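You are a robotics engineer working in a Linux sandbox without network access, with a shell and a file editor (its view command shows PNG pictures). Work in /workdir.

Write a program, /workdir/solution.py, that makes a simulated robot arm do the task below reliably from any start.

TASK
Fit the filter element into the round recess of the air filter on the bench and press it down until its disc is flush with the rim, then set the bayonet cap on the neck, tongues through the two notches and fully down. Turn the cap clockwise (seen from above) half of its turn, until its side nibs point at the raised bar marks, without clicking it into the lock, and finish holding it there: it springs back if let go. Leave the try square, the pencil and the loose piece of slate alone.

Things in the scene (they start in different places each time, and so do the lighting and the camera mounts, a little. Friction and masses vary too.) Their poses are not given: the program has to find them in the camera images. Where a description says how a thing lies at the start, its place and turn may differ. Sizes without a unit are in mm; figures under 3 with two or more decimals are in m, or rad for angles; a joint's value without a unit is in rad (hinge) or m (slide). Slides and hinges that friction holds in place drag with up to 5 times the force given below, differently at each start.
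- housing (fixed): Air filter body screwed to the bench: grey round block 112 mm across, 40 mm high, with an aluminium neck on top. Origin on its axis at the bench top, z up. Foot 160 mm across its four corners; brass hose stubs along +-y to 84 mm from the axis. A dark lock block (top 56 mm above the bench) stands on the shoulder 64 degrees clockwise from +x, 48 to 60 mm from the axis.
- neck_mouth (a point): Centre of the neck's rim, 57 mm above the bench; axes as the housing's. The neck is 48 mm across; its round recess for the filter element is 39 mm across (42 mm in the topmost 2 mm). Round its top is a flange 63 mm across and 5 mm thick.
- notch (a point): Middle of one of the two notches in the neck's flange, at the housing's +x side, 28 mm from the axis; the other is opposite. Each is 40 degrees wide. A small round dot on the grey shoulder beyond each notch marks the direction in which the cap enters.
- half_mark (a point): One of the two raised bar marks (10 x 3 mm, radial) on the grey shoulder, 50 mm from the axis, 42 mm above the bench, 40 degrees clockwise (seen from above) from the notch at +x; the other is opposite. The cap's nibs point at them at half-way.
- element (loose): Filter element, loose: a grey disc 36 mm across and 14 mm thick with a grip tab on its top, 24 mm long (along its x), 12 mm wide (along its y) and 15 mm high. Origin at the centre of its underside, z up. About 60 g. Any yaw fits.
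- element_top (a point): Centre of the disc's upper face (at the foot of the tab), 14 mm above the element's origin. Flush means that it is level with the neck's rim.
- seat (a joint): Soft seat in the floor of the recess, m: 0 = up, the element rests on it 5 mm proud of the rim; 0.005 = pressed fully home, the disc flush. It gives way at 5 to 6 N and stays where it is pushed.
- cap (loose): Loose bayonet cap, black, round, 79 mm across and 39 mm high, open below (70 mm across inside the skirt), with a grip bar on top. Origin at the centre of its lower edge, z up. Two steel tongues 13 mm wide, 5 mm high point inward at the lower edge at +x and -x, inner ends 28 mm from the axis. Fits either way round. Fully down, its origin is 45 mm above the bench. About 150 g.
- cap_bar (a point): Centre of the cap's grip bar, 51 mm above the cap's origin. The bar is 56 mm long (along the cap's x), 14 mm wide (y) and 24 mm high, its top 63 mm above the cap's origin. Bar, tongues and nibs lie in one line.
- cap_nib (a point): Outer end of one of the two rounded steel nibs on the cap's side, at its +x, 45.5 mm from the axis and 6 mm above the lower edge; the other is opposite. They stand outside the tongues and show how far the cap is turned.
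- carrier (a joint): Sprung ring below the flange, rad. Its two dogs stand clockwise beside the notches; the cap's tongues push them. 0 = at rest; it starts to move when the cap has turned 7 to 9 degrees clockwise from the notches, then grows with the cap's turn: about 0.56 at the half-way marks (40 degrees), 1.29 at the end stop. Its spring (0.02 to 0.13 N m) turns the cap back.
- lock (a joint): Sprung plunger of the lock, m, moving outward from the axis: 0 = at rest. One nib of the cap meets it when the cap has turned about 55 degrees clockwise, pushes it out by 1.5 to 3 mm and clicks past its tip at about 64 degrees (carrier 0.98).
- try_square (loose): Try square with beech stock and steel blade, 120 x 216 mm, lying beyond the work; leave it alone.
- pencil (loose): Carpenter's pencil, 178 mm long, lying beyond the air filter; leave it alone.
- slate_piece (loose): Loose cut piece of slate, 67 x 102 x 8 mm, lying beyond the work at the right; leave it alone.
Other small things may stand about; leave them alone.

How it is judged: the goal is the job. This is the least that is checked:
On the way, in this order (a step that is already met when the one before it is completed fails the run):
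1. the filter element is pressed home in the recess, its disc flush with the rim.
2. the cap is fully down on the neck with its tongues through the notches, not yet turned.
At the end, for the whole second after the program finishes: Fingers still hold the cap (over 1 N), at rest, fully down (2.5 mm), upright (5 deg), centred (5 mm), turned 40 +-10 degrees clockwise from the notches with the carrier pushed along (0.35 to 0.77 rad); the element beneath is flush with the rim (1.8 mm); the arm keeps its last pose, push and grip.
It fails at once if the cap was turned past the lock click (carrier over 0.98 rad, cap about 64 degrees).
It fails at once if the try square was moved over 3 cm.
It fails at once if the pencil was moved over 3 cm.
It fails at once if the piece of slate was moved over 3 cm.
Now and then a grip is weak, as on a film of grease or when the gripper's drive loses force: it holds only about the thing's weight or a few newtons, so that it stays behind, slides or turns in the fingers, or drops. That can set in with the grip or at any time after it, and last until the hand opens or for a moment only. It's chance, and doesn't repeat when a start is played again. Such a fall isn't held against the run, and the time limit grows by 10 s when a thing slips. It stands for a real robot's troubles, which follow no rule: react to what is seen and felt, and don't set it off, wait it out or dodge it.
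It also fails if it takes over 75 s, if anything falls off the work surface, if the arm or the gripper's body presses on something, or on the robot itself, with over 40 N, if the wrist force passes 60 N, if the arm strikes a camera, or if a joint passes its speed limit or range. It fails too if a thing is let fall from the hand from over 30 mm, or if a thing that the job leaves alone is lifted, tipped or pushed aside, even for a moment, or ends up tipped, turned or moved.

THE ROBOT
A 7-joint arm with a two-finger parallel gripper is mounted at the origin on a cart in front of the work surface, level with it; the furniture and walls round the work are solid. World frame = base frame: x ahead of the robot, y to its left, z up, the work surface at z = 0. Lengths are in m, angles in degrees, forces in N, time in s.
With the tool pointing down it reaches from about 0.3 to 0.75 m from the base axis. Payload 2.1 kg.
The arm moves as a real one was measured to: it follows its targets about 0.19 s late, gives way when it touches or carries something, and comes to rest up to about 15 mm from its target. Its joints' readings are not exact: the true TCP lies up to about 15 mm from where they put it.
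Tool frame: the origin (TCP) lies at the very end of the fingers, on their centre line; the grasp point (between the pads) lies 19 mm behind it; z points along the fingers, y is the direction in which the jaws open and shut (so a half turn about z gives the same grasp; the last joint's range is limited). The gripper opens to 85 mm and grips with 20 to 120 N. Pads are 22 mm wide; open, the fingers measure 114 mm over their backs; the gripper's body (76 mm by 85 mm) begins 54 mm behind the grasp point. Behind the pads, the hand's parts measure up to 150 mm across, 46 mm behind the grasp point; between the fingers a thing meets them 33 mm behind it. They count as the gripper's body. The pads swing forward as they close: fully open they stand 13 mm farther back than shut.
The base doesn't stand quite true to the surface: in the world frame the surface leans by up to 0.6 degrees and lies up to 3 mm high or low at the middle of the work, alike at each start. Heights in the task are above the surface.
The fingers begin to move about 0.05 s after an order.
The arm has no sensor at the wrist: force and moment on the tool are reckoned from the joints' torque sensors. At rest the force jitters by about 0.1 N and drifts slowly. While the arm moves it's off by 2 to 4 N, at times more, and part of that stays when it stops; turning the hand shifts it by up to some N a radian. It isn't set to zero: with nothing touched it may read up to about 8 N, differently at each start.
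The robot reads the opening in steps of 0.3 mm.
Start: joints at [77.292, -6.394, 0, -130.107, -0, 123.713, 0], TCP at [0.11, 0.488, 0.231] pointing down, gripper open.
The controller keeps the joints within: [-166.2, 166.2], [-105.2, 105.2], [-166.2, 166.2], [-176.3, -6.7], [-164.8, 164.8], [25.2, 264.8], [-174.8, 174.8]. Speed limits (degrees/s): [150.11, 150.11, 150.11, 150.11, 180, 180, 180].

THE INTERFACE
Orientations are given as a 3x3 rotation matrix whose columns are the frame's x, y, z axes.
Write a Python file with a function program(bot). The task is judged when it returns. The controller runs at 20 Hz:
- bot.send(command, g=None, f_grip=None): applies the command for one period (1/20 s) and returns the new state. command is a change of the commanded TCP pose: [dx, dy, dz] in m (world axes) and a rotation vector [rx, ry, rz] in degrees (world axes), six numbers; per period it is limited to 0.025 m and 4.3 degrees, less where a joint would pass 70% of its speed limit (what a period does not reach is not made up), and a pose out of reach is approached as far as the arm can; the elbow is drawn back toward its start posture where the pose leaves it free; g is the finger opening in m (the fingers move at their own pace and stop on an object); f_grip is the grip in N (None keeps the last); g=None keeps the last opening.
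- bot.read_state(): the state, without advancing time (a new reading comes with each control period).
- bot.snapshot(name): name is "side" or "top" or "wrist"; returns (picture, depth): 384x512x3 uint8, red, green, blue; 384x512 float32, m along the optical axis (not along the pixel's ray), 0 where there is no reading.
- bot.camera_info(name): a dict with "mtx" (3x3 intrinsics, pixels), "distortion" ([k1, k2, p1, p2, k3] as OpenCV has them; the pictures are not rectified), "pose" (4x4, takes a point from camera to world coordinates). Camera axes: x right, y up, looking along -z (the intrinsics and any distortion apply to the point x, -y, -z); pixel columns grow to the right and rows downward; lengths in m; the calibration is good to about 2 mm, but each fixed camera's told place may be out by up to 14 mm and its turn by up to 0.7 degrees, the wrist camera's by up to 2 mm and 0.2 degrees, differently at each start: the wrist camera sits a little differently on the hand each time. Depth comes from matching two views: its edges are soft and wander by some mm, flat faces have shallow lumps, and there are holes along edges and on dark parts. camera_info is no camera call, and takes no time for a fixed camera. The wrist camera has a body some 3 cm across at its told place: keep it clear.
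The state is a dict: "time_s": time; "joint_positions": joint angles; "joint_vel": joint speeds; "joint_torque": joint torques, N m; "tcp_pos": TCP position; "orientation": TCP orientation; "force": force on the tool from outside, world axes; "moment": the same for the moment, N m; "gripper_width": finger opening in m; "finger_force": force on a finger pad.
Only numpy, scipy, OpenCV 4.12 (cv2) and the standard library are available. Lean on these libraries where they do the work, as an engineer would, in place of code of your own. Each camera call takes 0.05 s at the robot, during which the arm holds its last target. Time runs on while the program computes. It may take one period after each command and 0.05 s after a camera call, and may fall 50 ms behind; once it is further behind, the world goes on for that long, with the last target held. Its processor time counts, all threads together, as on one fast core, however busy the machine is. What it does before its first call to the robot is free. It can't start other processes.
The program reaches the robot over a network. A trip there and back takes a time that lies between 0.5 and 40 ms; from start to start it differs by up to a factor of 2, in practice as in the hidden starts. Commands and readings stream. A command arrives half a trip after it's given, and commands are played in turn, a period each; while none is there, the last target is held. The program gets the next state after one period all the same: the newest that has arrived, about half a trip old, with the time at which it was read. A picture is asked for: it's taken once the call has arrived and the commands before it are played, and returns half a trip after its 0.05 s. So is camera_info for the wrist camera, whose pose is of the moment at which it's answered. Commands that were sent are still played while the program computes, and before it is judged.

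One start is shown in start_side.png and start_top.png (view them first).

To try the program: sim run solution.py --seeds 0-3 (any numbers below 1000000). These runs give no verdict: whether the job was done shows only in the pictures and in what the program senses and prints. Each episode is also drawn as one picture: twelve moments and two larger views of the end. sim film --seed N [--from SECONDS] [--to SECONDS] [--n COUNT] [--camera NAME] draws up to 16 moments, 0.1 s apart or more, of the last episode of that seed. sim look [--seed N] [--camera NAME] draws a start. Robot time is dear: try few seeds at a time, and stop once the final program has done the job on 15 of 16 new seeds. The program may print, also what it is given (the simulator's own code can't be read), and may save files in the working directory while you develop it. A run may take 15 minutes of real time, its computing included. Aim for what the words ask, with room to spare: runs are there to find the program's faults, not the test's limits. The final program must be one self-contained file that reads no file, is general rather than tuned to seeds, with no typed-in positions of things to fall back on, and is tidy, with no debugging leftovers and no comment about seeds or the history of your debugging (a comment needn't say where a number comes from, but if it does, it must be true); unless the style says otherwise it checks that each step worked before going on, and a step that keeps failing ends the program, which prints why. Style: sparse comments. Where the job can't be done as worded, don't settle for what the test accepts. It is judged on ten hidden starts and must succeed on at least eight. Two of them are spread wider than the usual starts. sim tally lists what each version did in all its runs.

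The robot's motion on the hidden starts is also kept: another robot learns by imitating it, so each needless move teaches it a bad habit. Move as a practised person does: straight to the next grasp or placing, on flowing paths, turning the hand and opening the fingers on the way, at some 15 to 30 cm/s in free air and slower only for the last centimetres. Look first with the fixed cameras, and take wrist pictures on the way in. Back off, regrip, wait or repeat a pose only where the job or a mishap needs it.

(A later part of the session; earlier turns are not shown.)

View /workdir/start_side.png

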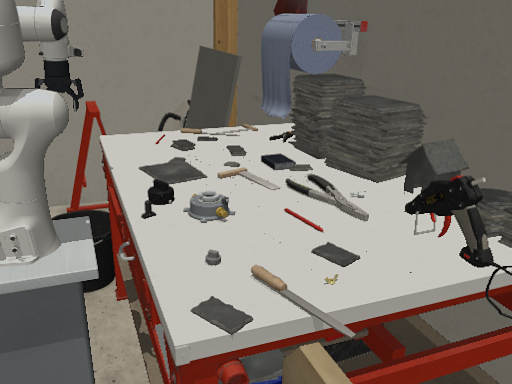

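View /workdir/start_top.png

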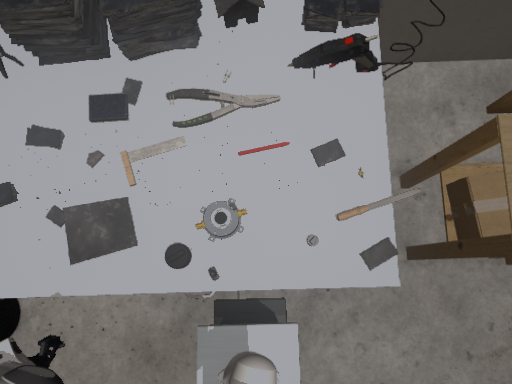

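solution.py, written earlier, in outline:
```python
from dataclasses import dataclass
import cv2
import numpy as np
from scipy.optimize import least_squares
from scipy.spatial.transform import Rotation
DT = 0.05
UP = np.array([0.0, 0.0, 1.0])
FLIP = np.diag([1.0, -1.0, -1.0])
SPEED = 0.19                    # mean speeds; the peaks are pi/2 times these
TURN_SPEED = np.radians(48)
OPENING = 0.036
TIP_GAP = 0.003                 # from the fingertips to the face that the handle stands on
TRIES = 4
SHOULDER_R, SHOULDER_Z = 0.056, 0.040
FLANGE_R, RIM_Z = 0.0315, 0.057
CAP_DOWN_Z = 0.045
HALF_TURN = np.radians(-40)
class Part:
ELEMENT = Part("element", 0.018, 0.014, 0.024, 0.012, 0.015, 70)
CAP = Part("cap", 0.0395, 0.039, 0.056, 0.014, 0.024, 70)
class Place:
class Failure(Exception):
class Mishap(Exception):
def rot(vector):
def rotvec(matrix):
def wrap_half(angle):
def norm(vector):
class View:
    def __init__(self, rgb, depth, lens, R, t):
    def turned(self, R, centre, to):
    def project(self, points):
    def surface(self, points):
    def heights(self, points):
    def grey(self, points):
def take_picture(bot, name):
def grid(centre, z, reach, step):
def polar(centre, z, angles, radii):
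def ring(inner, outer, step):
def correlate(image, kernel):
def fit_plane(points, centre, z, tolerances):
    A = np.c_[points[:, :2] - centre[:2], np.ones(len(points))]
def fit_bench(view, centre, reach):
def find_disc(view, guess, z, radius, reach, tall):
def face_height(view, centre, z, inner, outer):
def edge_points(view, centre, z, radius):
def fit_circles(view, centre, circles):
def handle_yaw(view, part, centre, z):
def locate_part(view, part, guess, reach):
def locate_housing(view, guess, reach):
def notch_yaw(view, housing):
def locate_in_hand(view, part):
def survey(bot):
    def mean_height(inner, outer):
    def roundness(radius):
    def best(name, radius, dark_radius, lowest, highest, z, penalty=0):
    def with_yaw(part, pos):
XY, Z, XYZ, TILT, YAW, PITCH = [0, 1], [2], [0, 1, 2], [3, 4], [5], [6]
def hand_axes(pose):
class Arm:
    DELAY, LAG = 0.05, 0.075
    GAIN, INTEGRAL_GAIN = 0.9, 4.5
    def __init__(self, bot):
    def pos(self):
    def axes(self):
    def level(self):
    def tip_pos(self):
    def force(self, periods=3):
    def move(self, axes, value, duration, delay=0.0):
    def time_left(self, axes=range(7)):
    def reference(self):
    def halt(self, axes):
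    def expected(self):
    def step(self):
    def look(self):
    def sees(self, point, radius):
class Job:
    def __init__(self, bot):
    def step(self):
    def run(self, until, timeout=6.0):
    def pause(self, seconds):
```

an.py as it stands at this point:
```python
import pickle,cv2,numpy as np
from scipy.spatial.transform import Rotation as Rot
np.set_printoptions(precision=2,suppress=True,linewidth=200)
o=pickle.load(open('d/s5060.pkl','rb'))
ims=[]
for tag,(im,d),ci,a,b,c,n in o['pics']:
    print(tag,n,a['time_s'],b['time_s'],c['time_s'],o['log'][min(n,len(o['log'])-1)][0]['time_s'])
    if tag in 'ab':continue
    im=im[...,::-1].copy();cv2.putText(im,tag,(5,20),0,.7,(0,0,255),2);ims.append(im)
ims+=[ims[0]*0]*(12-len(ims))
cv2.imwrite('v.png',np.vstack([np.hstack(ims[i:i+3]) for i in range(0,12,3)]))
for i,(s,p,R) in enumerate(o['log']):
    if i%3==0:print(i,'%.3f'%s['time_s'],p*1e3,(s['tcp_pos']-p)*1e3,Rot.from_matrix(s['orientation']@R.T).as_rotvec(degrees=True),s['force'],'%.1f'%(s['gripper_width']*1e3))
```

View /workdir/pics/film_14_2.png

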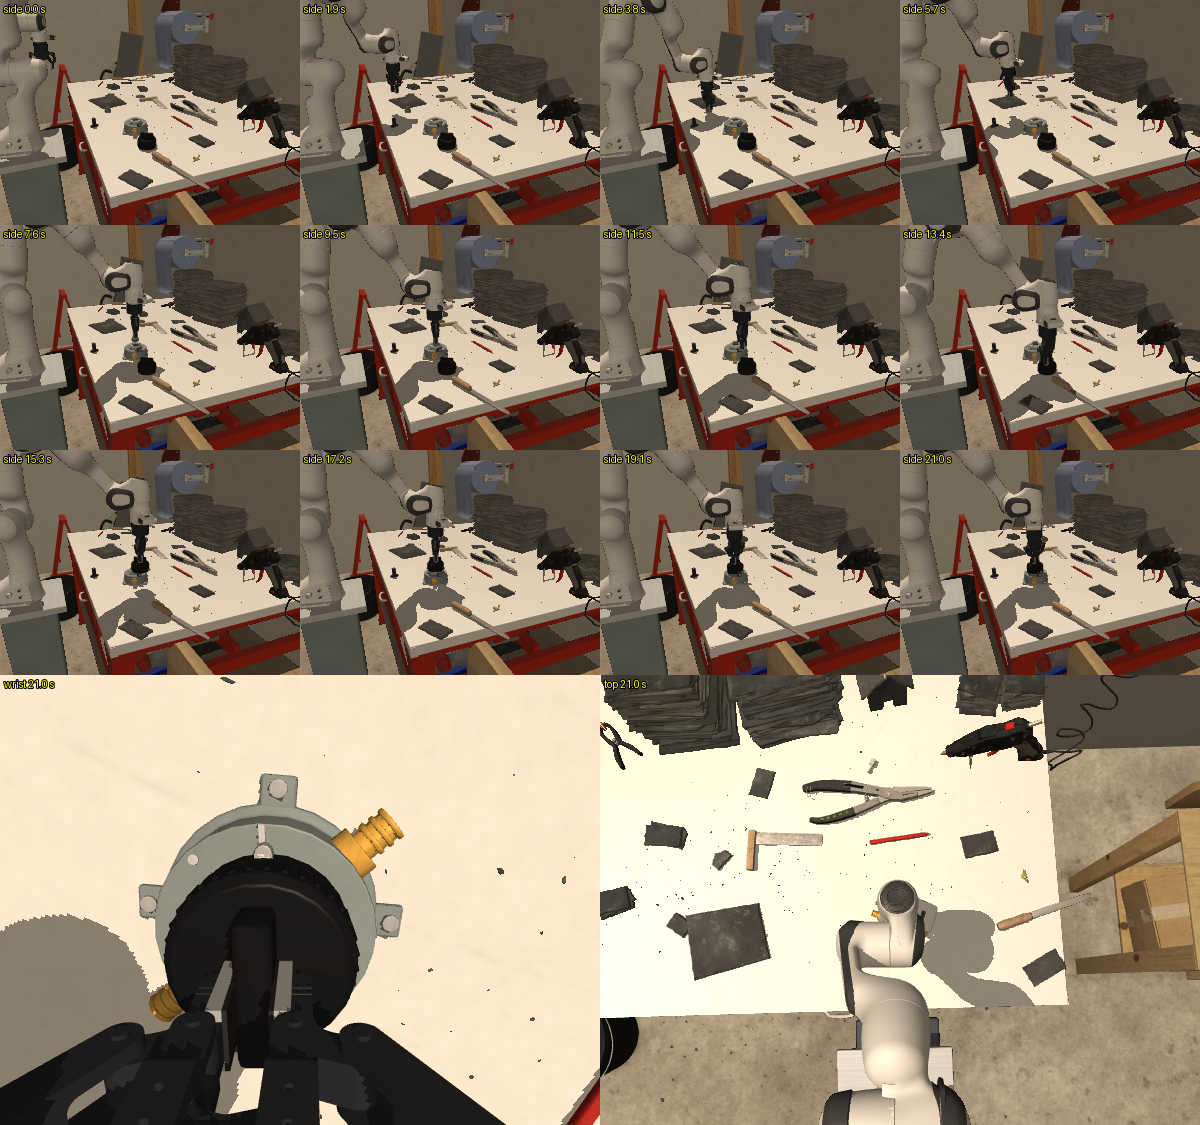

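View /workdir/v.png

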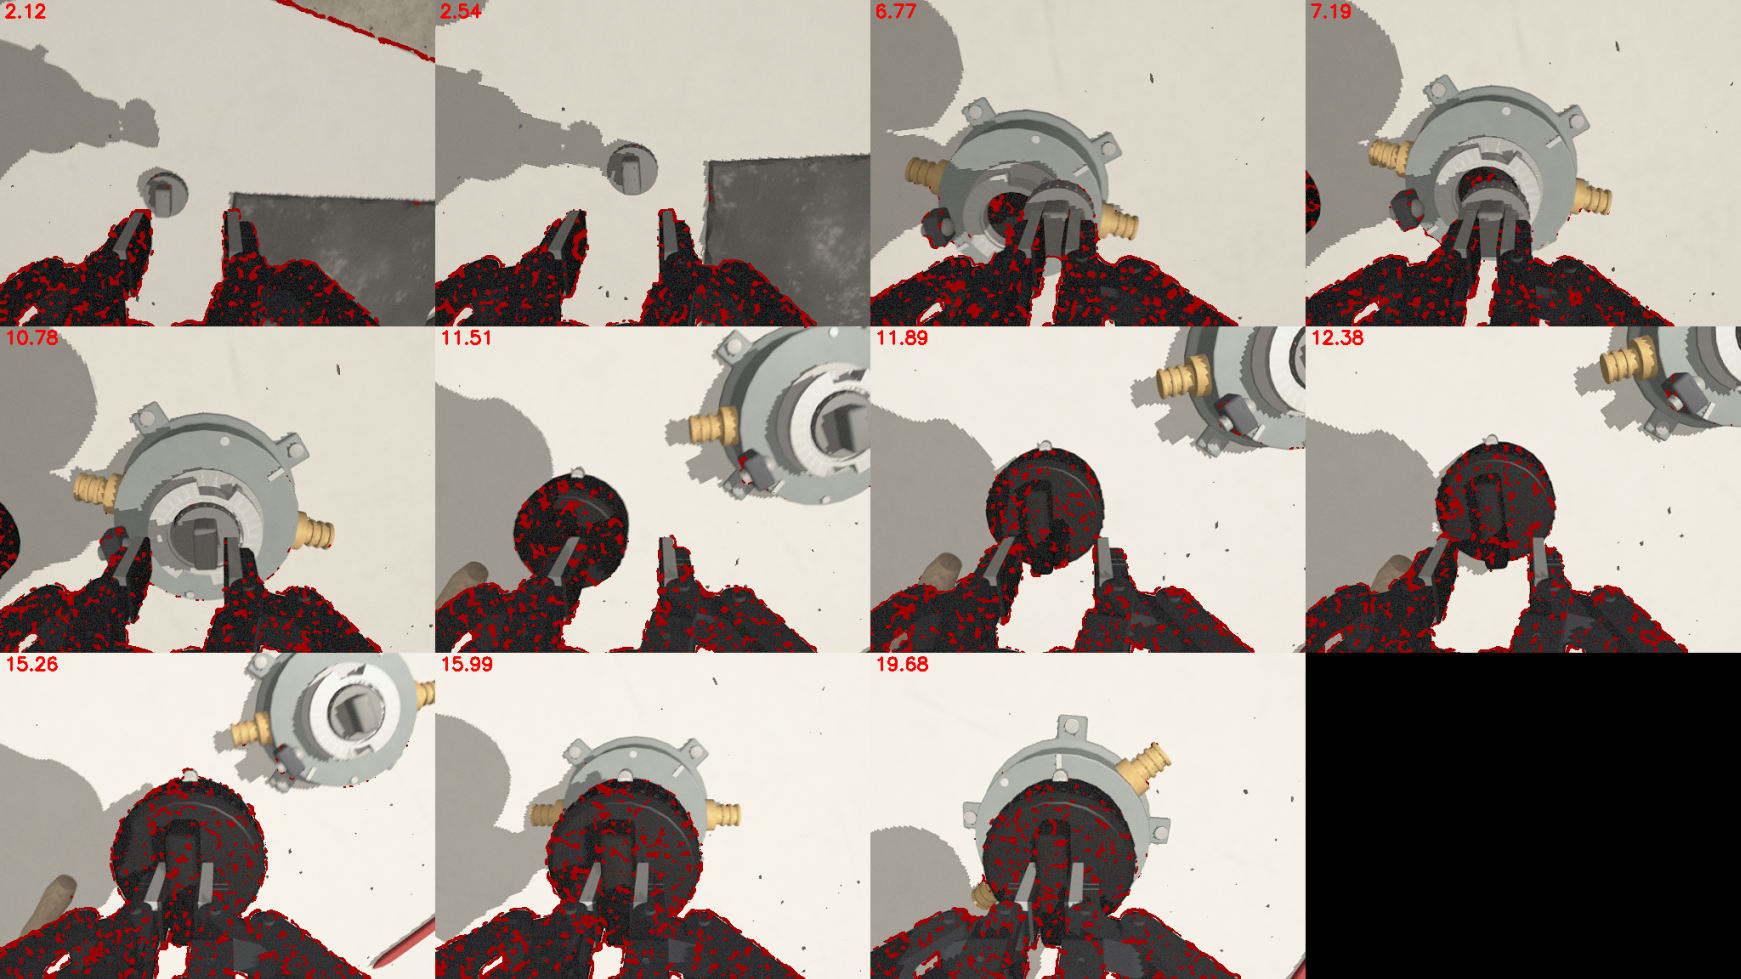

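```bash
cd /workdir; cat > idf.py <<'E'
import pickle,numpy as np,sys
from scipy.spatial.transform import Rotation as Rot
from scipy.optimize import least_squares
np.set_printoptions(precision=3,suppress=True,linewidth=200)
DH=[(0,.333,0),(0,0,-90),(0,.316,90),(.0825,0,90),(-.0825,.384,-90),(0,0,90),(.088,0,90)]
LK=[(4.97,(.0039,.0021,-.0476),(.703,.707,.009)),(.647,(-.003,-.029,.003),(.008,.028,.026)),(3.23,(.0275,.039,-.0665),(.037,.036,.011)),(3.59,(-.053,.104,.027),(.026,.02,.028)),(1.226,(-.012,.041,-.038),(.036,.029,.009)),(1.667,(.06,-.014,-.01),(.002,.004,.005)),(1.8,(0,0,.125),(.02,.02,.006))]
def kin(q):
    R=np.eye(3);t=np.zeros(3);Z=[];O=[];M=np.zeros((7,7))
    for i,((a,d,al),th) in enumerate(zip(DH,q)):
        ca,sa,c,s=np.cos(np.radians(al)),np.sin(np.radians(al)),np.cos(th),np.sin(th)
        t=t+R[:,0]*a;R=R@np.array([[c,-s,0],[ca*s,ca*c,-sa],[sa*s,sa*c,ca]]);t=t+R[:,2]*d;Z.append(R[:,2]);O.append(t)
        m,cm,I=LK[i];z=np.array(Z);v=np.cross(z,t+R@cm-np.array(O));w=z@R
        M[:i+1,:i+1]+=m*v@v.T+(w*I)@w.T
    Z=np.array(Z);O=np.array(O);p=t+R[:,2]*.28
    return p,R,np.c_[np.cross(Z,p-O),Z].T,np.c_[np.cross(Z,t+R[:,2]*.107-O),Z].T,M
def load():
    out=[]
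    o=pickle.load(open('d/s5060.pkl','rb'));out.append([(s,p,R) for s,p,R in o['log']])
    L=pickle.load(open('d/r341419.pkl','rb'))['steps'];F=np.diag([1,-1,-1.])
    A=[(d['s'],d['sent'][0],d['sent'][1]@F) for d in L]
    for a,b in((0,3.2),(3.7,8.5),(10.4,12.9),(14.2,17.6)):out.append([x for x in A if a<=x[0]['time_s']<=b])
    segs=[]
    for l in out:
        D=[]
        for s,p,R in l:
            q=np.radians(s['joint_positions']);_,_,J,Jf,M=kin(q)
            D.append((s['time_s'],q,np.radians(s['joint_vel']),J,Jf,M,np.r_[p-s['tcp_pos'],Rot.from_matrix(R@s['orientation'].T).as_rotvec()]))
        for i in range(0,max(1,len(D)-45),40):
            if len(D[i:i+50])==50:segs.append(D[i:i+50])
    return [np.array([[d[k] for d in s] for s in segs]) for k in range(7)]
def gains(p,Jf):
    K=np.diag(np.array([40,30,50,25,35,25,10.])*p[0])+np.einsum('...ij,i,...ik->...jk',Jf,np.array([400*p[1]]*3+[15.*p[2]]*3),Jf)
    D=np.diag(np.array([4,6,5,5,3,2,1.])*p[3])+np.einsum('...ij,i,...ik->...jk',Jf,np.array([37*p[4]]*3+[2.*p[5]]*3),Jf)
    return K,D
def sub(q,v,qd,K,D,M,fr,h):
    A=M+h[...,None,None]*D;b=np.einsum('...ij,...j->...i',M,v)+h[...,None]*np.einsum('...ij,...j->...i',K,qd-q)
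    v=v.copy()
    for it in range(5):
        for j in range(7):
            r=b[...,j]-(A[...,j,:]*v).sum(-1)+A[...,j,j]*v[...,j]
            v[...,j]=np.sign(r)*np.maximum(abs(r)-h*fr[j],0)/A[...,j,j]
    return q+h[...,None]*v,v
if __name__=='__main__':
    T,Q,V,J,Jf,M,E=load();Jp=np.linalg.pinv(J);N=np.eye(7)-Jp@J
    QD=Q+np.einsum('snij,snj->sni',Jp,E)+np.einsum('snij,snj->sni',N,V*.2)
    W=np.array([1,1,1,.2,.2,.2])*1e3
    def f(p):
        K,D=gains(p,Jf);MM=M+np.eye(7)*p[6];q=Q[:,2].copy();v=V[:,2].copy();r=[];flt=QD[:,2]-V[:,2]*(p[15]+.025)
        for n in range(3,50):
            dt=T[:,n]-T[:,n-1];t=0
            for k in range(5):
                # command n starts p[14] after (T[n]-.05)
                h=dt/5;t=t+h;w=np.clip((t-(dt-.05+p[14]))/h,0,1)[:,None]
                u=QD[:,n-1]*(1-w)+QD[:,n]*w;flt=flt+(u-flt)*(1-np.exp(-h/p[15]))[:,None]
                q,v=sub(q,v,flt,K[:,n],D[:,n],MM[:,n],p[7:14],h)
            r.append(np.einsum('sij,sj->si',J[:,n],q-Q[:,n])*W)
        return np.array(r).ravel()
    r=least_squares(f,[1,1.5,1,1,1,1,.1,.6,.8,.6,.8,.4,.4,.3,.03,.03],bounds=([0]*15+[.003],[9]*14+[.05,.2]),loss='soft_l1',diff_step=.02,max_nfev=25,x_scale=[1]*6+[.1]+[.5]*7+[.02]*2)
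    print(r.x,np.sqrt((r.fun.reshape(-1,6)**2).mean(0)),np.median(abs(r.fun.reshape(-1,6)),0));np.save('par.npy',r.x)
E
time python3 idf.py
```

```text
[0.72  0.847 0.86  0.94  0.997 1.003 0.072 0.174 0.787 0.334 0.949 0.646 0.491 0.286 0.05  0.057] [3.086 1.274 1.42  0.488 0.455 0.469] [1.569 0.416 0.416 0.197 0.21  0.208]

real	0m20.912s
user	0m25.265s
sys	0m0.088s
```

```bash
cd /workdir; cat > fake.py <<'E'
import numpy as np,sys
from idf import *
from multiprocessing import Pool
import cv2
P=np.load('par.npy');F=np.diag([1,-1,-1.])
rot=lambda v:cv2.Rodrigues(np.asarray(v,float))[0]
rv=lambda R:Rot.from_matrix(R).as_rotvec()
def ik(q,p,R,n=2):
    for _ in range(n):
        x,Rr,J,_,_=kin(q);Jp=np.linalg.pinv(J);q=q+Jp@np.r_[p-x,rv(R@Rr.T)]-.03*(np.eye(7)-Jp@J)[:,2]*q[2]
    return q
def sub1(q,v,qd,K,D,M,fr,h):
    A=(M+h*D).tolist();b=(M@v+h*K@(qd-q)).tolist();v=v.tolist()
    for it in range(6):
        for j in range(7):
            a=A[j];r=b[j]-sum(x*y for x,y in zip(a,v))+a[j]*v[j];f=h*fr[j]
            v[j]=(r-f if r>f else r+f if r<-f else 0)/a[j]
    v=np.array(v);return q+h*v,v
def trial(c,seed,show=False):
    g=np.random.default_rng(seed);sg=g.choice([-1,1])
    a=np.array([g.uniform(.38,.6),sg*g.uniform(.15,.28),.017]);b=np.array([g.uniform(.44,.66),g.uniform(-.06,.06),.06]);ya,yb=g.uniform(-1,1,2)
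    fr=P[7:14]*g.uniform(.7,1.3,7);dl=g.uniform(.04,.065)
    p0=np.r_[b[:2],.1];Rf=lambda y:rot([0,0,y])@F
    q=ik(np.radians([0,7,0,-135,0,141,0.]),p0,Rf(yb),12);qd=q.copy();v=q*0;flt=q.copy()
    T=max(.35+np.linalg.norm(a[:2]-b[:2])/.2,abs(ya-yb)/.8);e=np.eye(4);m=[]
    d=np.r_[a[:2]-b[:2],0,ya-yb];m+=[(0,T,d),(T-.4,1.15,e[2]*-.083),(T,.4,np.r_[g.normal(0,.002,2),0,0])];t1=T+.75+.25;t2=t1+.35
    m+=[(t2,.85,e[2]*.08),(t2+.4,T,-d-m[-1][2])];t3=t2+.4+T;m+=[(t3,.4,np.r_[g.normal(0,.001,2),0,0]),(t3,1.5,e[2]*-.037)];t4=t3+.75+.2;tE=t3+1.6
    def ref(t):
        r=np.r_[p0,yb]
        for s,T_,dd in m:
            u=np.clip((t-s)/T_,0,1);r=r+dd*(u**3*(10-15*u+6*u*u) if c.get('mj') else (1-np.cos(np.pi*u))/2)
        return r
    I=np.zeros(3);hist=[qd]*3;out=[];ep=np.zeros(3);z=np.zeros(7)
    for k in range(int(tE/.05)):
        t=k*.05;x,R,J,Jf,M=kin(q);r=ref(t);mdl=ref(t-c['lag']);er=mdl[:3]-x
        ec=np.clip(er,-.006,.006);I+=c['ki']*.05*ec;u=r[:3]+I+c['kp']*ec+c['kd']*(er-ep)/.05;ep=er;w=np.zeros(3)
        if c['ff']:
            dr=(ref(t+c['ld']+.025)-ref(t+c['ld']-.025));dq=np.linalg.pinv(J)@np.r_[dr[:3]+c.get('fe',0)*er*.05,0,0,dr[3]]
            z=np.clip(z+dq/c['pl'],-1,1);K,_=gains(np.array([.72,.85,.86,1,1,1]),Jf);o=J@np.linalg.solve(K,P[7:14]*z)*c['ff'];u=u+o[:3];w=o[3:]
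        qd=ik(qd,u,rot(w)@Rf(r[3]),1);hist=hist[1:]+[qd];K,D=gains(P,Jf)
        for i in range(4):
            tt=(i+.5)*.0125-dl;uq=hist[2+int(np.floor(tt/.05))];flt=flt+(uq-flt)*(1-np.exp(-.0125/P[15]));q,v=sub1(q,v,flt,K,D,M+np.eye(7)*P[6],fr,.0125)
        out.append(np.r_[t,er*1e3,np.degrees(np.arccos(-R[2,2]))])
    o=np.array(out);t=o[:,0]
    if show:print(o[::2])
    k1=(t>t1-.1)&(t<t2);k2=(t>t4)
    return np.sqrt((o[:,1:4]**2).sum(1).mean()),np.hypot(o[k1,1],o[k1,2]).max(),abs(o[k1,3]).max(),np.hypot(o[k2,1],o[k2,2]).max(),o[k2,4].mean()
def ev(c):
    r=np.array([trial(c,s) for s in range(10)]);return c,r.mean(0),r.max(0)
if __name__=='__main__':
    B=dict(lag=.2,kp=0,ki=2,kd=0,ff=0,ld=0,pl=.001)
    cs=[dict(B,**k) for k in eval(sys.argv[1])]
    for c,a,b in Pool(4).map(ev,cs):print({k:v for k,v in c.items() if B.get(k)!=v},a,b)
E
export OMP_NUM_THREADS=1 OPENBLAS_NUM_THREADS=1; time python3 fake.py "[dict(ki=0),{},dict(kp=.9,ki=4.5),dict(mj=1),dict(lag=.22),dict(kp=.3,ki=2.5,kd=.05),dict(kp=.5,ki=3,kd=.1),dict(kp=.5,ki=4,kd=.15),dict(ff=1,ki=0),dict(ff=1),dict(ff=1,ki=1),dict(ff=.8,ki=1.5),dict(ff=1,mj=1),dict(ff=1,lag=.18),dict(ff=1,kp=.3,ki=2.5,kd=.07),dict(ff=1,fe=1)]"
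```

```text
{'ki': 0} [11.617  7.86   3.891  4.855  0.834] [14.341 11.438  5.748 10.355  1.025]
{} [10.326  5.751  7.754  3.253  0.757] [12.019 10.774  9.811  6.36   0.899]
{'kp': 0.9, 'ki': 4.5} [6.822 4.544 3.532 2.473 0.794] [8.221 7.51  6.402 4.015 0.933]
{'mj': 1} [11.128  5.931  8.304  3.192  0.737] [12.696 10.342 10.924  5.852  0.854]
{'lag': 0.22} [8.744 5.444 6.552 3.164 0.777] [10.524 10.57   7.771  5.692  0.933]
{'kp': 0.3, 'ki': 2.5, 'kd': 0.05} [7.947 4.549 6.482 2.289 0.79 ] [9.455 8.893 7.258 4.27  0.933]
{'kp': 0.5, 'ki': 3, 'kd': 0.1} [6.617 3.53  5.562 1.741 0.802] [7.879 6.733 6.462 3.598 0.949]
{'kp': 0.5, 'ki': 4, 'kd': 0.15} [5.987 3.102 5.775 1.681 0.798] [7.172 4.858 6.822 3.948 0.969]
{'ki': 0, 'ff': 1} [8.37  5.037 2.593 0.969 0.205] [10.824  8.982  3.679  1.617  0.285]
{'ff': 1} [7.902 5.016 8.901 2.928 0.287] [9.025 6.987 9.456 6.486 0.362]
{'ki': 1, 'ff': 1} [8.05  4.84  6.627 3.204 0.236] [9.837 7.068 7.988 7.815 0.33 ]
{'ki': 1.5, 'ff': 0.8} [8.259 5.038 7.611 3.124 0.131] [9.69  7.659 9.005 7.761 0.229]
{'ff': 1, 'mj': 1} [ 9.189  4.216 10.608  3.08   0.308] [10.515  7.573 11.898  6.891  0.405]
{'lag': 0.18, 'ff': 1} [ 9.947  5.493 10.251  3.693  0.315] [11.213  7.226 11.559  8.088  0.411]
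{'kp': 0.3, 'ki': 2.5, 'kd': 0.07, 'ff': 1} [5.727 3.645 6.242 1.625 0.242] [6.659 4.777 6.895 2.851 0.325]
{'ff': 1, 'fe': 1} [7.595 2.611 8.175 2.34  0.218] [8.739 4.796 9.121 5.677 0.356]

real	0m11.191s
user	0m40.692s
sys	0m0.127s
```

```bash
cd /workdir; python3 - <<'E'
s=open('fake.py').read()
s=s.replace("""K,_=gains(np.array([.72,.85,.86,1,1,1]),Jf);o=J@np.linalg.solve(K,P[7:14]*z)*c['ff'];""","""K,D=gains(np.array([.72,.85,.86,1,1,1]),Jf);tw=lambda d:np.linalg.pinv(J)@np.r_[d[:3],0,0,d[3]];qv=tw(dr)/.05;qa=tw(ref(t+.05)+ref(t-.05)-2*r)/.0025
            o=J@np.linalg.solve(K,P[7:14]*z*c['ff']+c.get('D',0)*D@qv+c.get('M',0)*(M+np.eye(7)*.07)@qa)-c.get('keep',0)*J@qv-c.get('keep2',0)*J@qa;""")
open('fake.py','w').write(s)
E
export OMP_NUM_THREADS=1 OPENBLAS_NUM_THREADS=1; python3 fake.py "[dict(ff=1,D=1,M=m,lag=l,mj=mj,**k) for m,l in ((0,.11),(1,.09),(1,.11),(1,.13)) for mj in(0,1) for k in (dict(ki=0),dict(ki=1.5),dict(kp=.4,ki=2.5,kd=.1))]"
```

```text
{'lag': 0.11, 'ki': 0, 'ff': 1, 'D': 1, 'M': 0, 'mj': 0} [5.661 2.751 4.931 1.298 0.215] [6.509 4.115 5.887 2.639 0.371]
{'lag': 0.11, 'ki': 1.5, 'ff': 1, 'D': 1, 'M': 0, 'mj': 0} [7.181 4.334 7.922 2.818 0.24 ] [8.836 5.941 9.058 4.45  0.396]
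{'lag': 0.11, 'kp': 0.4, 'ki': 2.5, 'kd': 0.1, 'ff': 1, 'D': 1, 'M': 0, 'mj': 0} [4.736 2.897 4.875 1.865 0.226] [5.799 4.463 5.799 3.159 0.379]
{'lag': 0.11, 'ki': 0, 'ff': 1, 'D': 1, 'M': 0, 'mj': 1} [6.742 3.373 5.699 1.188 0.224] [7.827 4.847 6.736 2.626 0.401]
{'lag': 0.11, 'ki': 1.5, 'ff': 1, 'D': 1, 'M': 0, 'mj': 1} [8.68  5.446 9.733 2.834 0.251] [10.465  7.383 10.939  4.413  0.423]
{'lag': 0.11, 'kp': 0.4, 'ki': 2.5, 'kd': 0.1, 'ff': 1, 'D': 1, 'M': 0, 'mj': 1} [5.942 3.793 5.044 2.049 0.229] [7.172 5.4   6.208 3.583 0.4  ]
{'lag': 0.09, 'ki': 0, 'ff': 1, 'D': 1, 'M': 1, 'mj': 0} [5.081 1.319 0.655 1.078 0.188] [6.317 1.996 1.217 2.123 0.324]
{'lag': 0.09, 'ki': 1.5, 'ff': 1, 'D': 1, 'M': 1, 'mj': 0} [4.968 2.313 3.581 1.824 0.214] [5.788 3.586 4.258 3.618 0.355]
{'lag': 0.09, 'kp': 0.4, 'ki': 2.5, 'kd': 0.1, 'ff': 1, 'D': 1, 'M': 1, 'mj': 0} [3.204 1.13  2.581 1.072 0.211] [3.805 1.722 3.073 1.728 0.352]
{'lag': 0.09, 'ki': 0, 'ff': 1, 'D': 1, 'M': 1, 'mj': 1} [5.471 1.391 0.649 1.032 0.193] [6.76  2.131 1.243 2.063 0.342]
{'lag': 0.09, 'ki': 1.5, 'ff': 1, 'D': 1, 'M': 1, 'mj': 1} [5.612 2.39  3.973 1.822 0.225] [6.492 3.686 4.762 4.008 0.376]
{'lag': 0.09, 'kp': 0.4, 'ki': 2.5, 'kd': 0.1, 'ff': 1, 'D': 1, 'M': 1, 'mj': 1} [3.619 1.205 2.582 1.177 0.217] [4.205 2.379 3.03  1.734 0.374]
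{'lag': 0.11, 'ki': 0, 'ff': 1, 'D': 1, 'M': 1, 'mj': 0} [2.843 1.319 0.655 1.078 0.188] [3.739 1.996 1.217 2.123 0.324]
{'lag': 0.11, 'ki': 1.5, 'ff': 1, 'D': 1, 'M': 1, 'mj': 0} [2.986 1.744 1.814 1.739 0.198] [3.797 4.672 2.489 3.267 0.338]
{'lag': 0.11, 'kp': 0.4, 'ki': 2.5, 'kd': 0.1, 'ff': 1, 'D': 1, 'M': 1, 'mj': 0} [1.973 0.957 1.439 1.011 0.197] [2.563 3.112 1.948 1.603 0.337]
{'lag': 0.11, 'ki': 0, 'ff': 1, 'D': 1, 'M': 1, 'mj': 1} [3.075 1.391 0.649 1.032 0.193] [3.983 2.131 1.243 2.063 0.342]
{'lag': 0.11, 'ki': 1.5, 'ff': 1, 'D': 1, 'M': 1, 'mj': 1} [3.361 1.754 2.064 1.795 0.206] [4.138 2.659 2.849 3.609 0.357]
{'lag': 0.11, 'kp': 0.4, 'ki': 2.5, 'kd': 0.1, 'ff': 1, 'D': 1, 'M': 1, 'mj': 1} [2.184 0.856 1.435 1.104 0.203] [2.765 1.688 1.846 1.636 0.359]
{'lag': 0.13, 'ki': 0, 'ff': 1, 'D': 1, 'M': 1, 'mj': 0} [1.844 1.319 0.655 1.078 0.188] [2.256 1.996 1.217 2.123 0.324]
{'lag': 0.13, 'ki': 1.5, 'ff': 1, 'D': 1, 'M': 1, 'mj': 0} [2.006 1.415 0.607 1.679 0.187] [2.771 4.087 0.946 2.697 0.321]
{'lag': 0.13, 'kp': 0.4, 'ki': 2.5, 'kd': 0.1, 'ff': 1, 'D': 1, 'M': 1, 'mj': 0} [1.367 0.842 0.526 0.957 0.188] [1.88  2.672 0.825 1.62  0.322]
{'lag': 0.13, 'ki': 0, 'ff': 1, 'D': 1, 'M': 1, 'mj': 1} [2.002 1.391 0.649 1.032 0.193] [2.572 2.131 1.243 2.063 0.342]
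{'lag': 0.13, 'ki': 1.5, 'ff': 1, 'D': 1, 'M': 1, 'mj': 1} [2.222 1.434 0.602 1.73  0.193] [2.927 3.259 0.982 3.067 0.339]
{'lag': 0.13, 'kp': 0.4, 'ki': 2.5, 'kd': 0.1, 'ff': 1, 'D': 1, 'M': 1, 'mj': 1} [1.48  0.69  0.462 1.062 0.193] [2.009 1.635 0.684 1.608 0.344]
```

```bash
cd /workdir; cat > id2.py <<'E'
import pickle,numpy as np,sys,glob
from scipy.spatial.transform import Rotation as Rot
from scipy.optimize import least_squares
from idf import DH,sub
np.set_printoptions(precision=3,suppress=True,linewidth=200)
def kin(q):
    R=np.eye(3);t=np.zeros(3);Z=[];O=[]
    for (a,d,al),th in zip(DH,q):
        ca,sa,c,s=np.cos(np.radians(al)),np.sin(np.radians(al)),np.cos(th),np.sin(th)
        t=t+R[:,0]*a;R=R@np.array([[c,-s,0],[ca*s,ca*c,-sa],[sa*s,sa*c,ca]]);t=t+R[:,2]*d;Z.append(R[:,2]);O.append(t)
    Z=np.array(Z);O=np.array(O);j=lambda p:np.c_[np.cross(Z,p-O),Z].T
    Jf=j(t+R[:,2]*.107);Je=j(O[3])[:3]*(np.arange(7)<3);Jw=j(O[4])[:3]
    return j(t+R[:,2]*.28),Jf,np.array([Je.T@Je,Jw.T@Jw,Jf[:3].T@Jf[:3],np.eye(7)])
out=[];F=np.diag([1,-1,-1.])
out.append(pickle.load(open('d/s5060.pkl','rb'))['log'])
for f in glob.glob('d/r*.pkl')+glob.glob('d/old*.pkl'):
    cur=[]
    for d in pickle.load(open(f,'rb'))['steps']:
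        s=d['s']
        if s['tcp_pos'][2]<.03 or (s['finger_force']>0 and (s['gripper_width']>.0115 or d['tip'][2]<.063)) or (d['tip'][2]<.066 and abs(s['tcp_pos'][1])<.1): out.append(cur);cur=[]
        else:cur.append((s,d['sent'][0],d['sent'][1]@F))
    out.append(cur)
segs=[];n=36
for l in out:
    if len(l)<n:continue
    D=[]
    for s,p,R in l:
        q=np.radians(s['joint_positions']);D.append((s['time_s'],q,np.radians(s['joint_vel']),*kin(q),np.r_[p-s['tcp_pos'],Rot.from_matrix(R@s['orientation'].T).as_rotvec()]))
    for i in np.linspace(0,len(D)-n,int(np.ceil(len(D)/n))).astype(int):segs.append(D[i:i+n])
T,Q,V,J,Jf,M,E=[np.array([[d[k] for d in s] for s in segs]) for k in range(7)];print(T.shape)
Jp=np.linalg.pinv(J);N=np.eye(7)-Jp@J
dq=np.einsum('snij,snj->sni',Jp,E)+np.einsum('snij,snj->sni',N,V*.2)
for it in range(2):
  for s in range(len(T)):
    for k in range(n):
        Jm=kin(Q[s,k]+dq[s,k]/2)[0];dq[s,k]+=Jp[s,k]@(E[s,k]-Jm@dq[s,k])
QD=Q+dq;W=np.array([1,1,1,.2,.2,.2])*1e3
def f(p):
    K=np.diag(np.array([40,30,50,25,35,25,10.])*p[0])+np.einsum('...ij,i,...ik->...jk',Jf,np.array([400*p[1]]*3+[15.*p[2]]*3),Jf)
    D=np.diag(np.array([4,6,5,5,3,2,1.])*p[3])+np.einsum('...ij,i,...ik->...jk',Jf,np.array([37*p[4]]*3+[2.*p[5]]*3),Jf)
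    MM=np.einsum('snkij,k->snij',M,p[15:19]);q=Q[:,2].copy();v=V[:,2].copy();r=[];flt=QD[:,2]-V[:,2]*(p[14]+p[13]-.025)
    for k in range(3,n):
        dt=T[:,k]-T[:,k-1];t=0
        for _ in range(5):
            h=dt/5;t=t+h;w=np.clip((t-(dt-.05+p[13]))/h,0,1)[:,None];w2=np.clip((t-(p[13]-.05))/h,0,1)[:,None]
            u=QD[:,k-2]*(1-w2)+QD[:,k-1]*(w2-w)+QD[:,k]*w;flt=flt+(u-flt)*(1-np.exp(-h/p[14]))[:,None]
            q,v=sub(q,v,flt,K[:,k],D[:,k],MM[:,k],p[6:13],h)
        r.append(np.einsum('sij,sj->si',J[:,k],q-Q[:,k])*W)
    return np.array(r).ravel()
r=least_squares(f,[1,1,1,1,1,1,.3,.8,.4,.9,.6,.5,.3,.045,.03,5,3,3,.1],bounds=([0]*14+[.003]+[0]*3+[.02],[9]*13+[.1,.2]+[20]*4),loss='soft_l1',diff_step=.02,max_nfev=30,x_scale=[1]*6+[.5]*7+[.02]*2+[3]*3+[.1])
print(r.x,np.sqrt((r.fun.reshape(-1,6)**2).mean(0)),np.median(abs(r.fun.reshape(-1,6)),0))
E
mv d/r341419.pkl d/old1.pkl; OMP_NUM_THREADS=1 python3 id2.py
cat > t_cap.py <<'E'
import pickle,numpy as np,cv2,time
from solution import *
np.set_printoptions(precision=1,suppress=True)
L=pickle.load(open('d/old1.pkl','rb'))
for t,rgb,d,lens,R,tt,Rh,th,tcp in L['pics']:
  for fill in (0,1):
    if fill:
        k=np.isfinite(d).astype('f4');w=cv2.GaussianBlur(k,(0,0),2);m=cv2.GaussianBlur(np.nan_to_num(d),(0,0),2)/np.where(w>.1,w,np.nan);d=np.where(k>0,d,m)
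    if 11<t<13:
        v=View(rgb,d,lens,R,tt);g=np.array([.494,-.215,0]);b=fit_bench(v,g,.12);v=v.turned(rot(np.cross(b[0],UP)),tcp,tcp);p=locate_part(v,CAP,g,.05)
        print(t,fill,p and (p.pos*1e3,np.degrees(p.yaw),b[1]))
        if p:
            e=edge_points(v,p.pos[:2],p.pos[2]+.039,.0395)-p.pos[:2];a=np.degrees(np.arctan2(e[:,1],e[:,0]))%360;print(len(e),np.array([np.median(np.hypot(*e[(a//45)==i].T)) for i in range(8)])*1e3)
    if t>15:
        v=View(rgb,d,lens,Rh,th);p=locate_in_hand(v,CAP);print(t,fill,p and (p[0]*1e3,p[1]))
        if p:
            e=edge_points(v,p[0][:2],p[0][2]+.039,.0395)-p[0][:2];a=np.degrees(np.arctan2(e[:,1],e[:,0]))%360;print(len(e),np.array([np.median(np.hypot(*e[(a//45)==i].T)) for i in range(8)])*1e3)
E
python3 t_cap.py 2>/dev/null
```

```text
(21, 36)
[ 1.808  2.239  2.678  1.897  2.909  3.21   0.533  2.167  0.803  2.078  2.231  1.52   0.92   0.1    0.003 14.91   0.204 11.538  0.154] [2.264 0.785 0.895 0.318 0.331 0.345] [1.467 0.356 0.501 0.087 0.207 0.165]
11.5083 0 None
11.5083 1 None
11.8917 0 (array([ 493.3, -216.9,    6.4]), np.float64(-41.37737115080481), np.float64(0.005291433138510854))
67 [37.  39.4 39.9 39.4 37.9 36.4  nan 36.4]
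11.8917 1 (array([ 493.9, -216.6,    6.4]), np.float64(-40.98494261421582), np.float64(0.005291433138510854))
127 [36.4 39.  39.9 39.6 39.1 36.4 36.6 35.9]
12.375 0 (array([ 493.3, -217.2,    5.7]), np.float64(-35.036828797230214), np.float64(0.004346762733650788))
46 [37.6 39.1 39.9 39.5 38.4 36.6  nan 36.1]
12.375 1 (array([ 493.6, -216.7,    5.8]), np.float64(-30.71542218176038), np.float64(0.004346762733650788))
121 [36.6 38.6 39.6 39.9 38.9 37.4 35.8 35.6]
15.2583 0 None
15.2583 1 (array([ -0.4,  -0.2, -42.6]), 0.0)
120 [ nan 36.9 39.1 39.9 39.9 37.9 36.5  nan]
15.9917 0 (array([ -0.5,  -0.5, -42.6]), 0.0)
25 [ nan 36.9 39.4 39.9 39.6 36.6  nan  nan]
15.9917 1 (array([ -0.4,  -0.7, -42.6]), 0.0)
111 [ nan 37.1 39.4 39.9 39.6 37.5 36.4  nan]
19.675 0 (array([ -0.4,  -0.2, -42.5]), 0.0)
49 [ nan 36.9 39.3 39.9 39.9 37.4 35.8  nan]
19.675 1 (array([ -0.4,  -0.5, -42.5]), 0.0)
117 [ nan 37.  39.4 39.9 39.6 37.8 36.9  nan]
```

```bash
cd /workdir; cat > t_cap.py <<'E'
import pickle,numpy as np,cv2,time
from solution import *
np.set_printoptions(precision=1,suppress=True,linewidth=200)
L=pickle.load(open('d/old1.pkl','rb'));row=[];row2=[]
for t,rgb,d,lens,R,tt,Rh,th,tcp in L['pics']:
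    if 11.8<t<13:
        v=View(rgb,d,lens,R,tt);g=np.array([.494,-.215,0]);b=fit_bench(v,g,.12);v=v.turned(rot(np.cross(b[0],UP)),tcp,tcp);c=locate_part(v,CAP,g,.05).pos
    elif 15<t<16: v=View(rgb,d,lens,Rh,th);c=np.array([-.0004,-.0004,-.0425])
    else: continue
    P=grid(c,c[2]+.063,.05,.00025);h=v.heights(P)-c[2]
    im=cv2.applyColorMap(np.clip(np.nan_to_num(h)/.08*255,0,255).astype('u1'),2);im[np.isnan(h)]=0;row.append(im)
    S=v.surface(grid(c,c[2]+.03,.06,.0004)).reshape(-1,3)-c;S=S[np.isfinite(S[:,2])]
    u=v.t[:2]-c[:2];u/=norm(u);r=np.hypot(*S[:,:2].T);cs=S[:,:2]@u/r
    im=np.zeros((401,401,3),'u1')
    for lo,hi,col in((.8,1,(0,255,0)),(-.2,.2,(0,0,255)),(-1,-.7,(255,150,0))):
        k=(cs>lo)&(cs<hi)&(r>.01)&(r<.05)&(S[:,2]>0)&(S[:,2]<.04+.003);im[(400-S[k,2]*8000).astype(int),(r[k]*8000).astype(int)]=col
    im[:,316]=120;im[400-312]=120;row2.append(im)
cv2.imwrite('v.png',np.vstack([np.hstack(row),np.hstack(row2)]))
E
python3 t_cap.py
```

View /workdir/v.png

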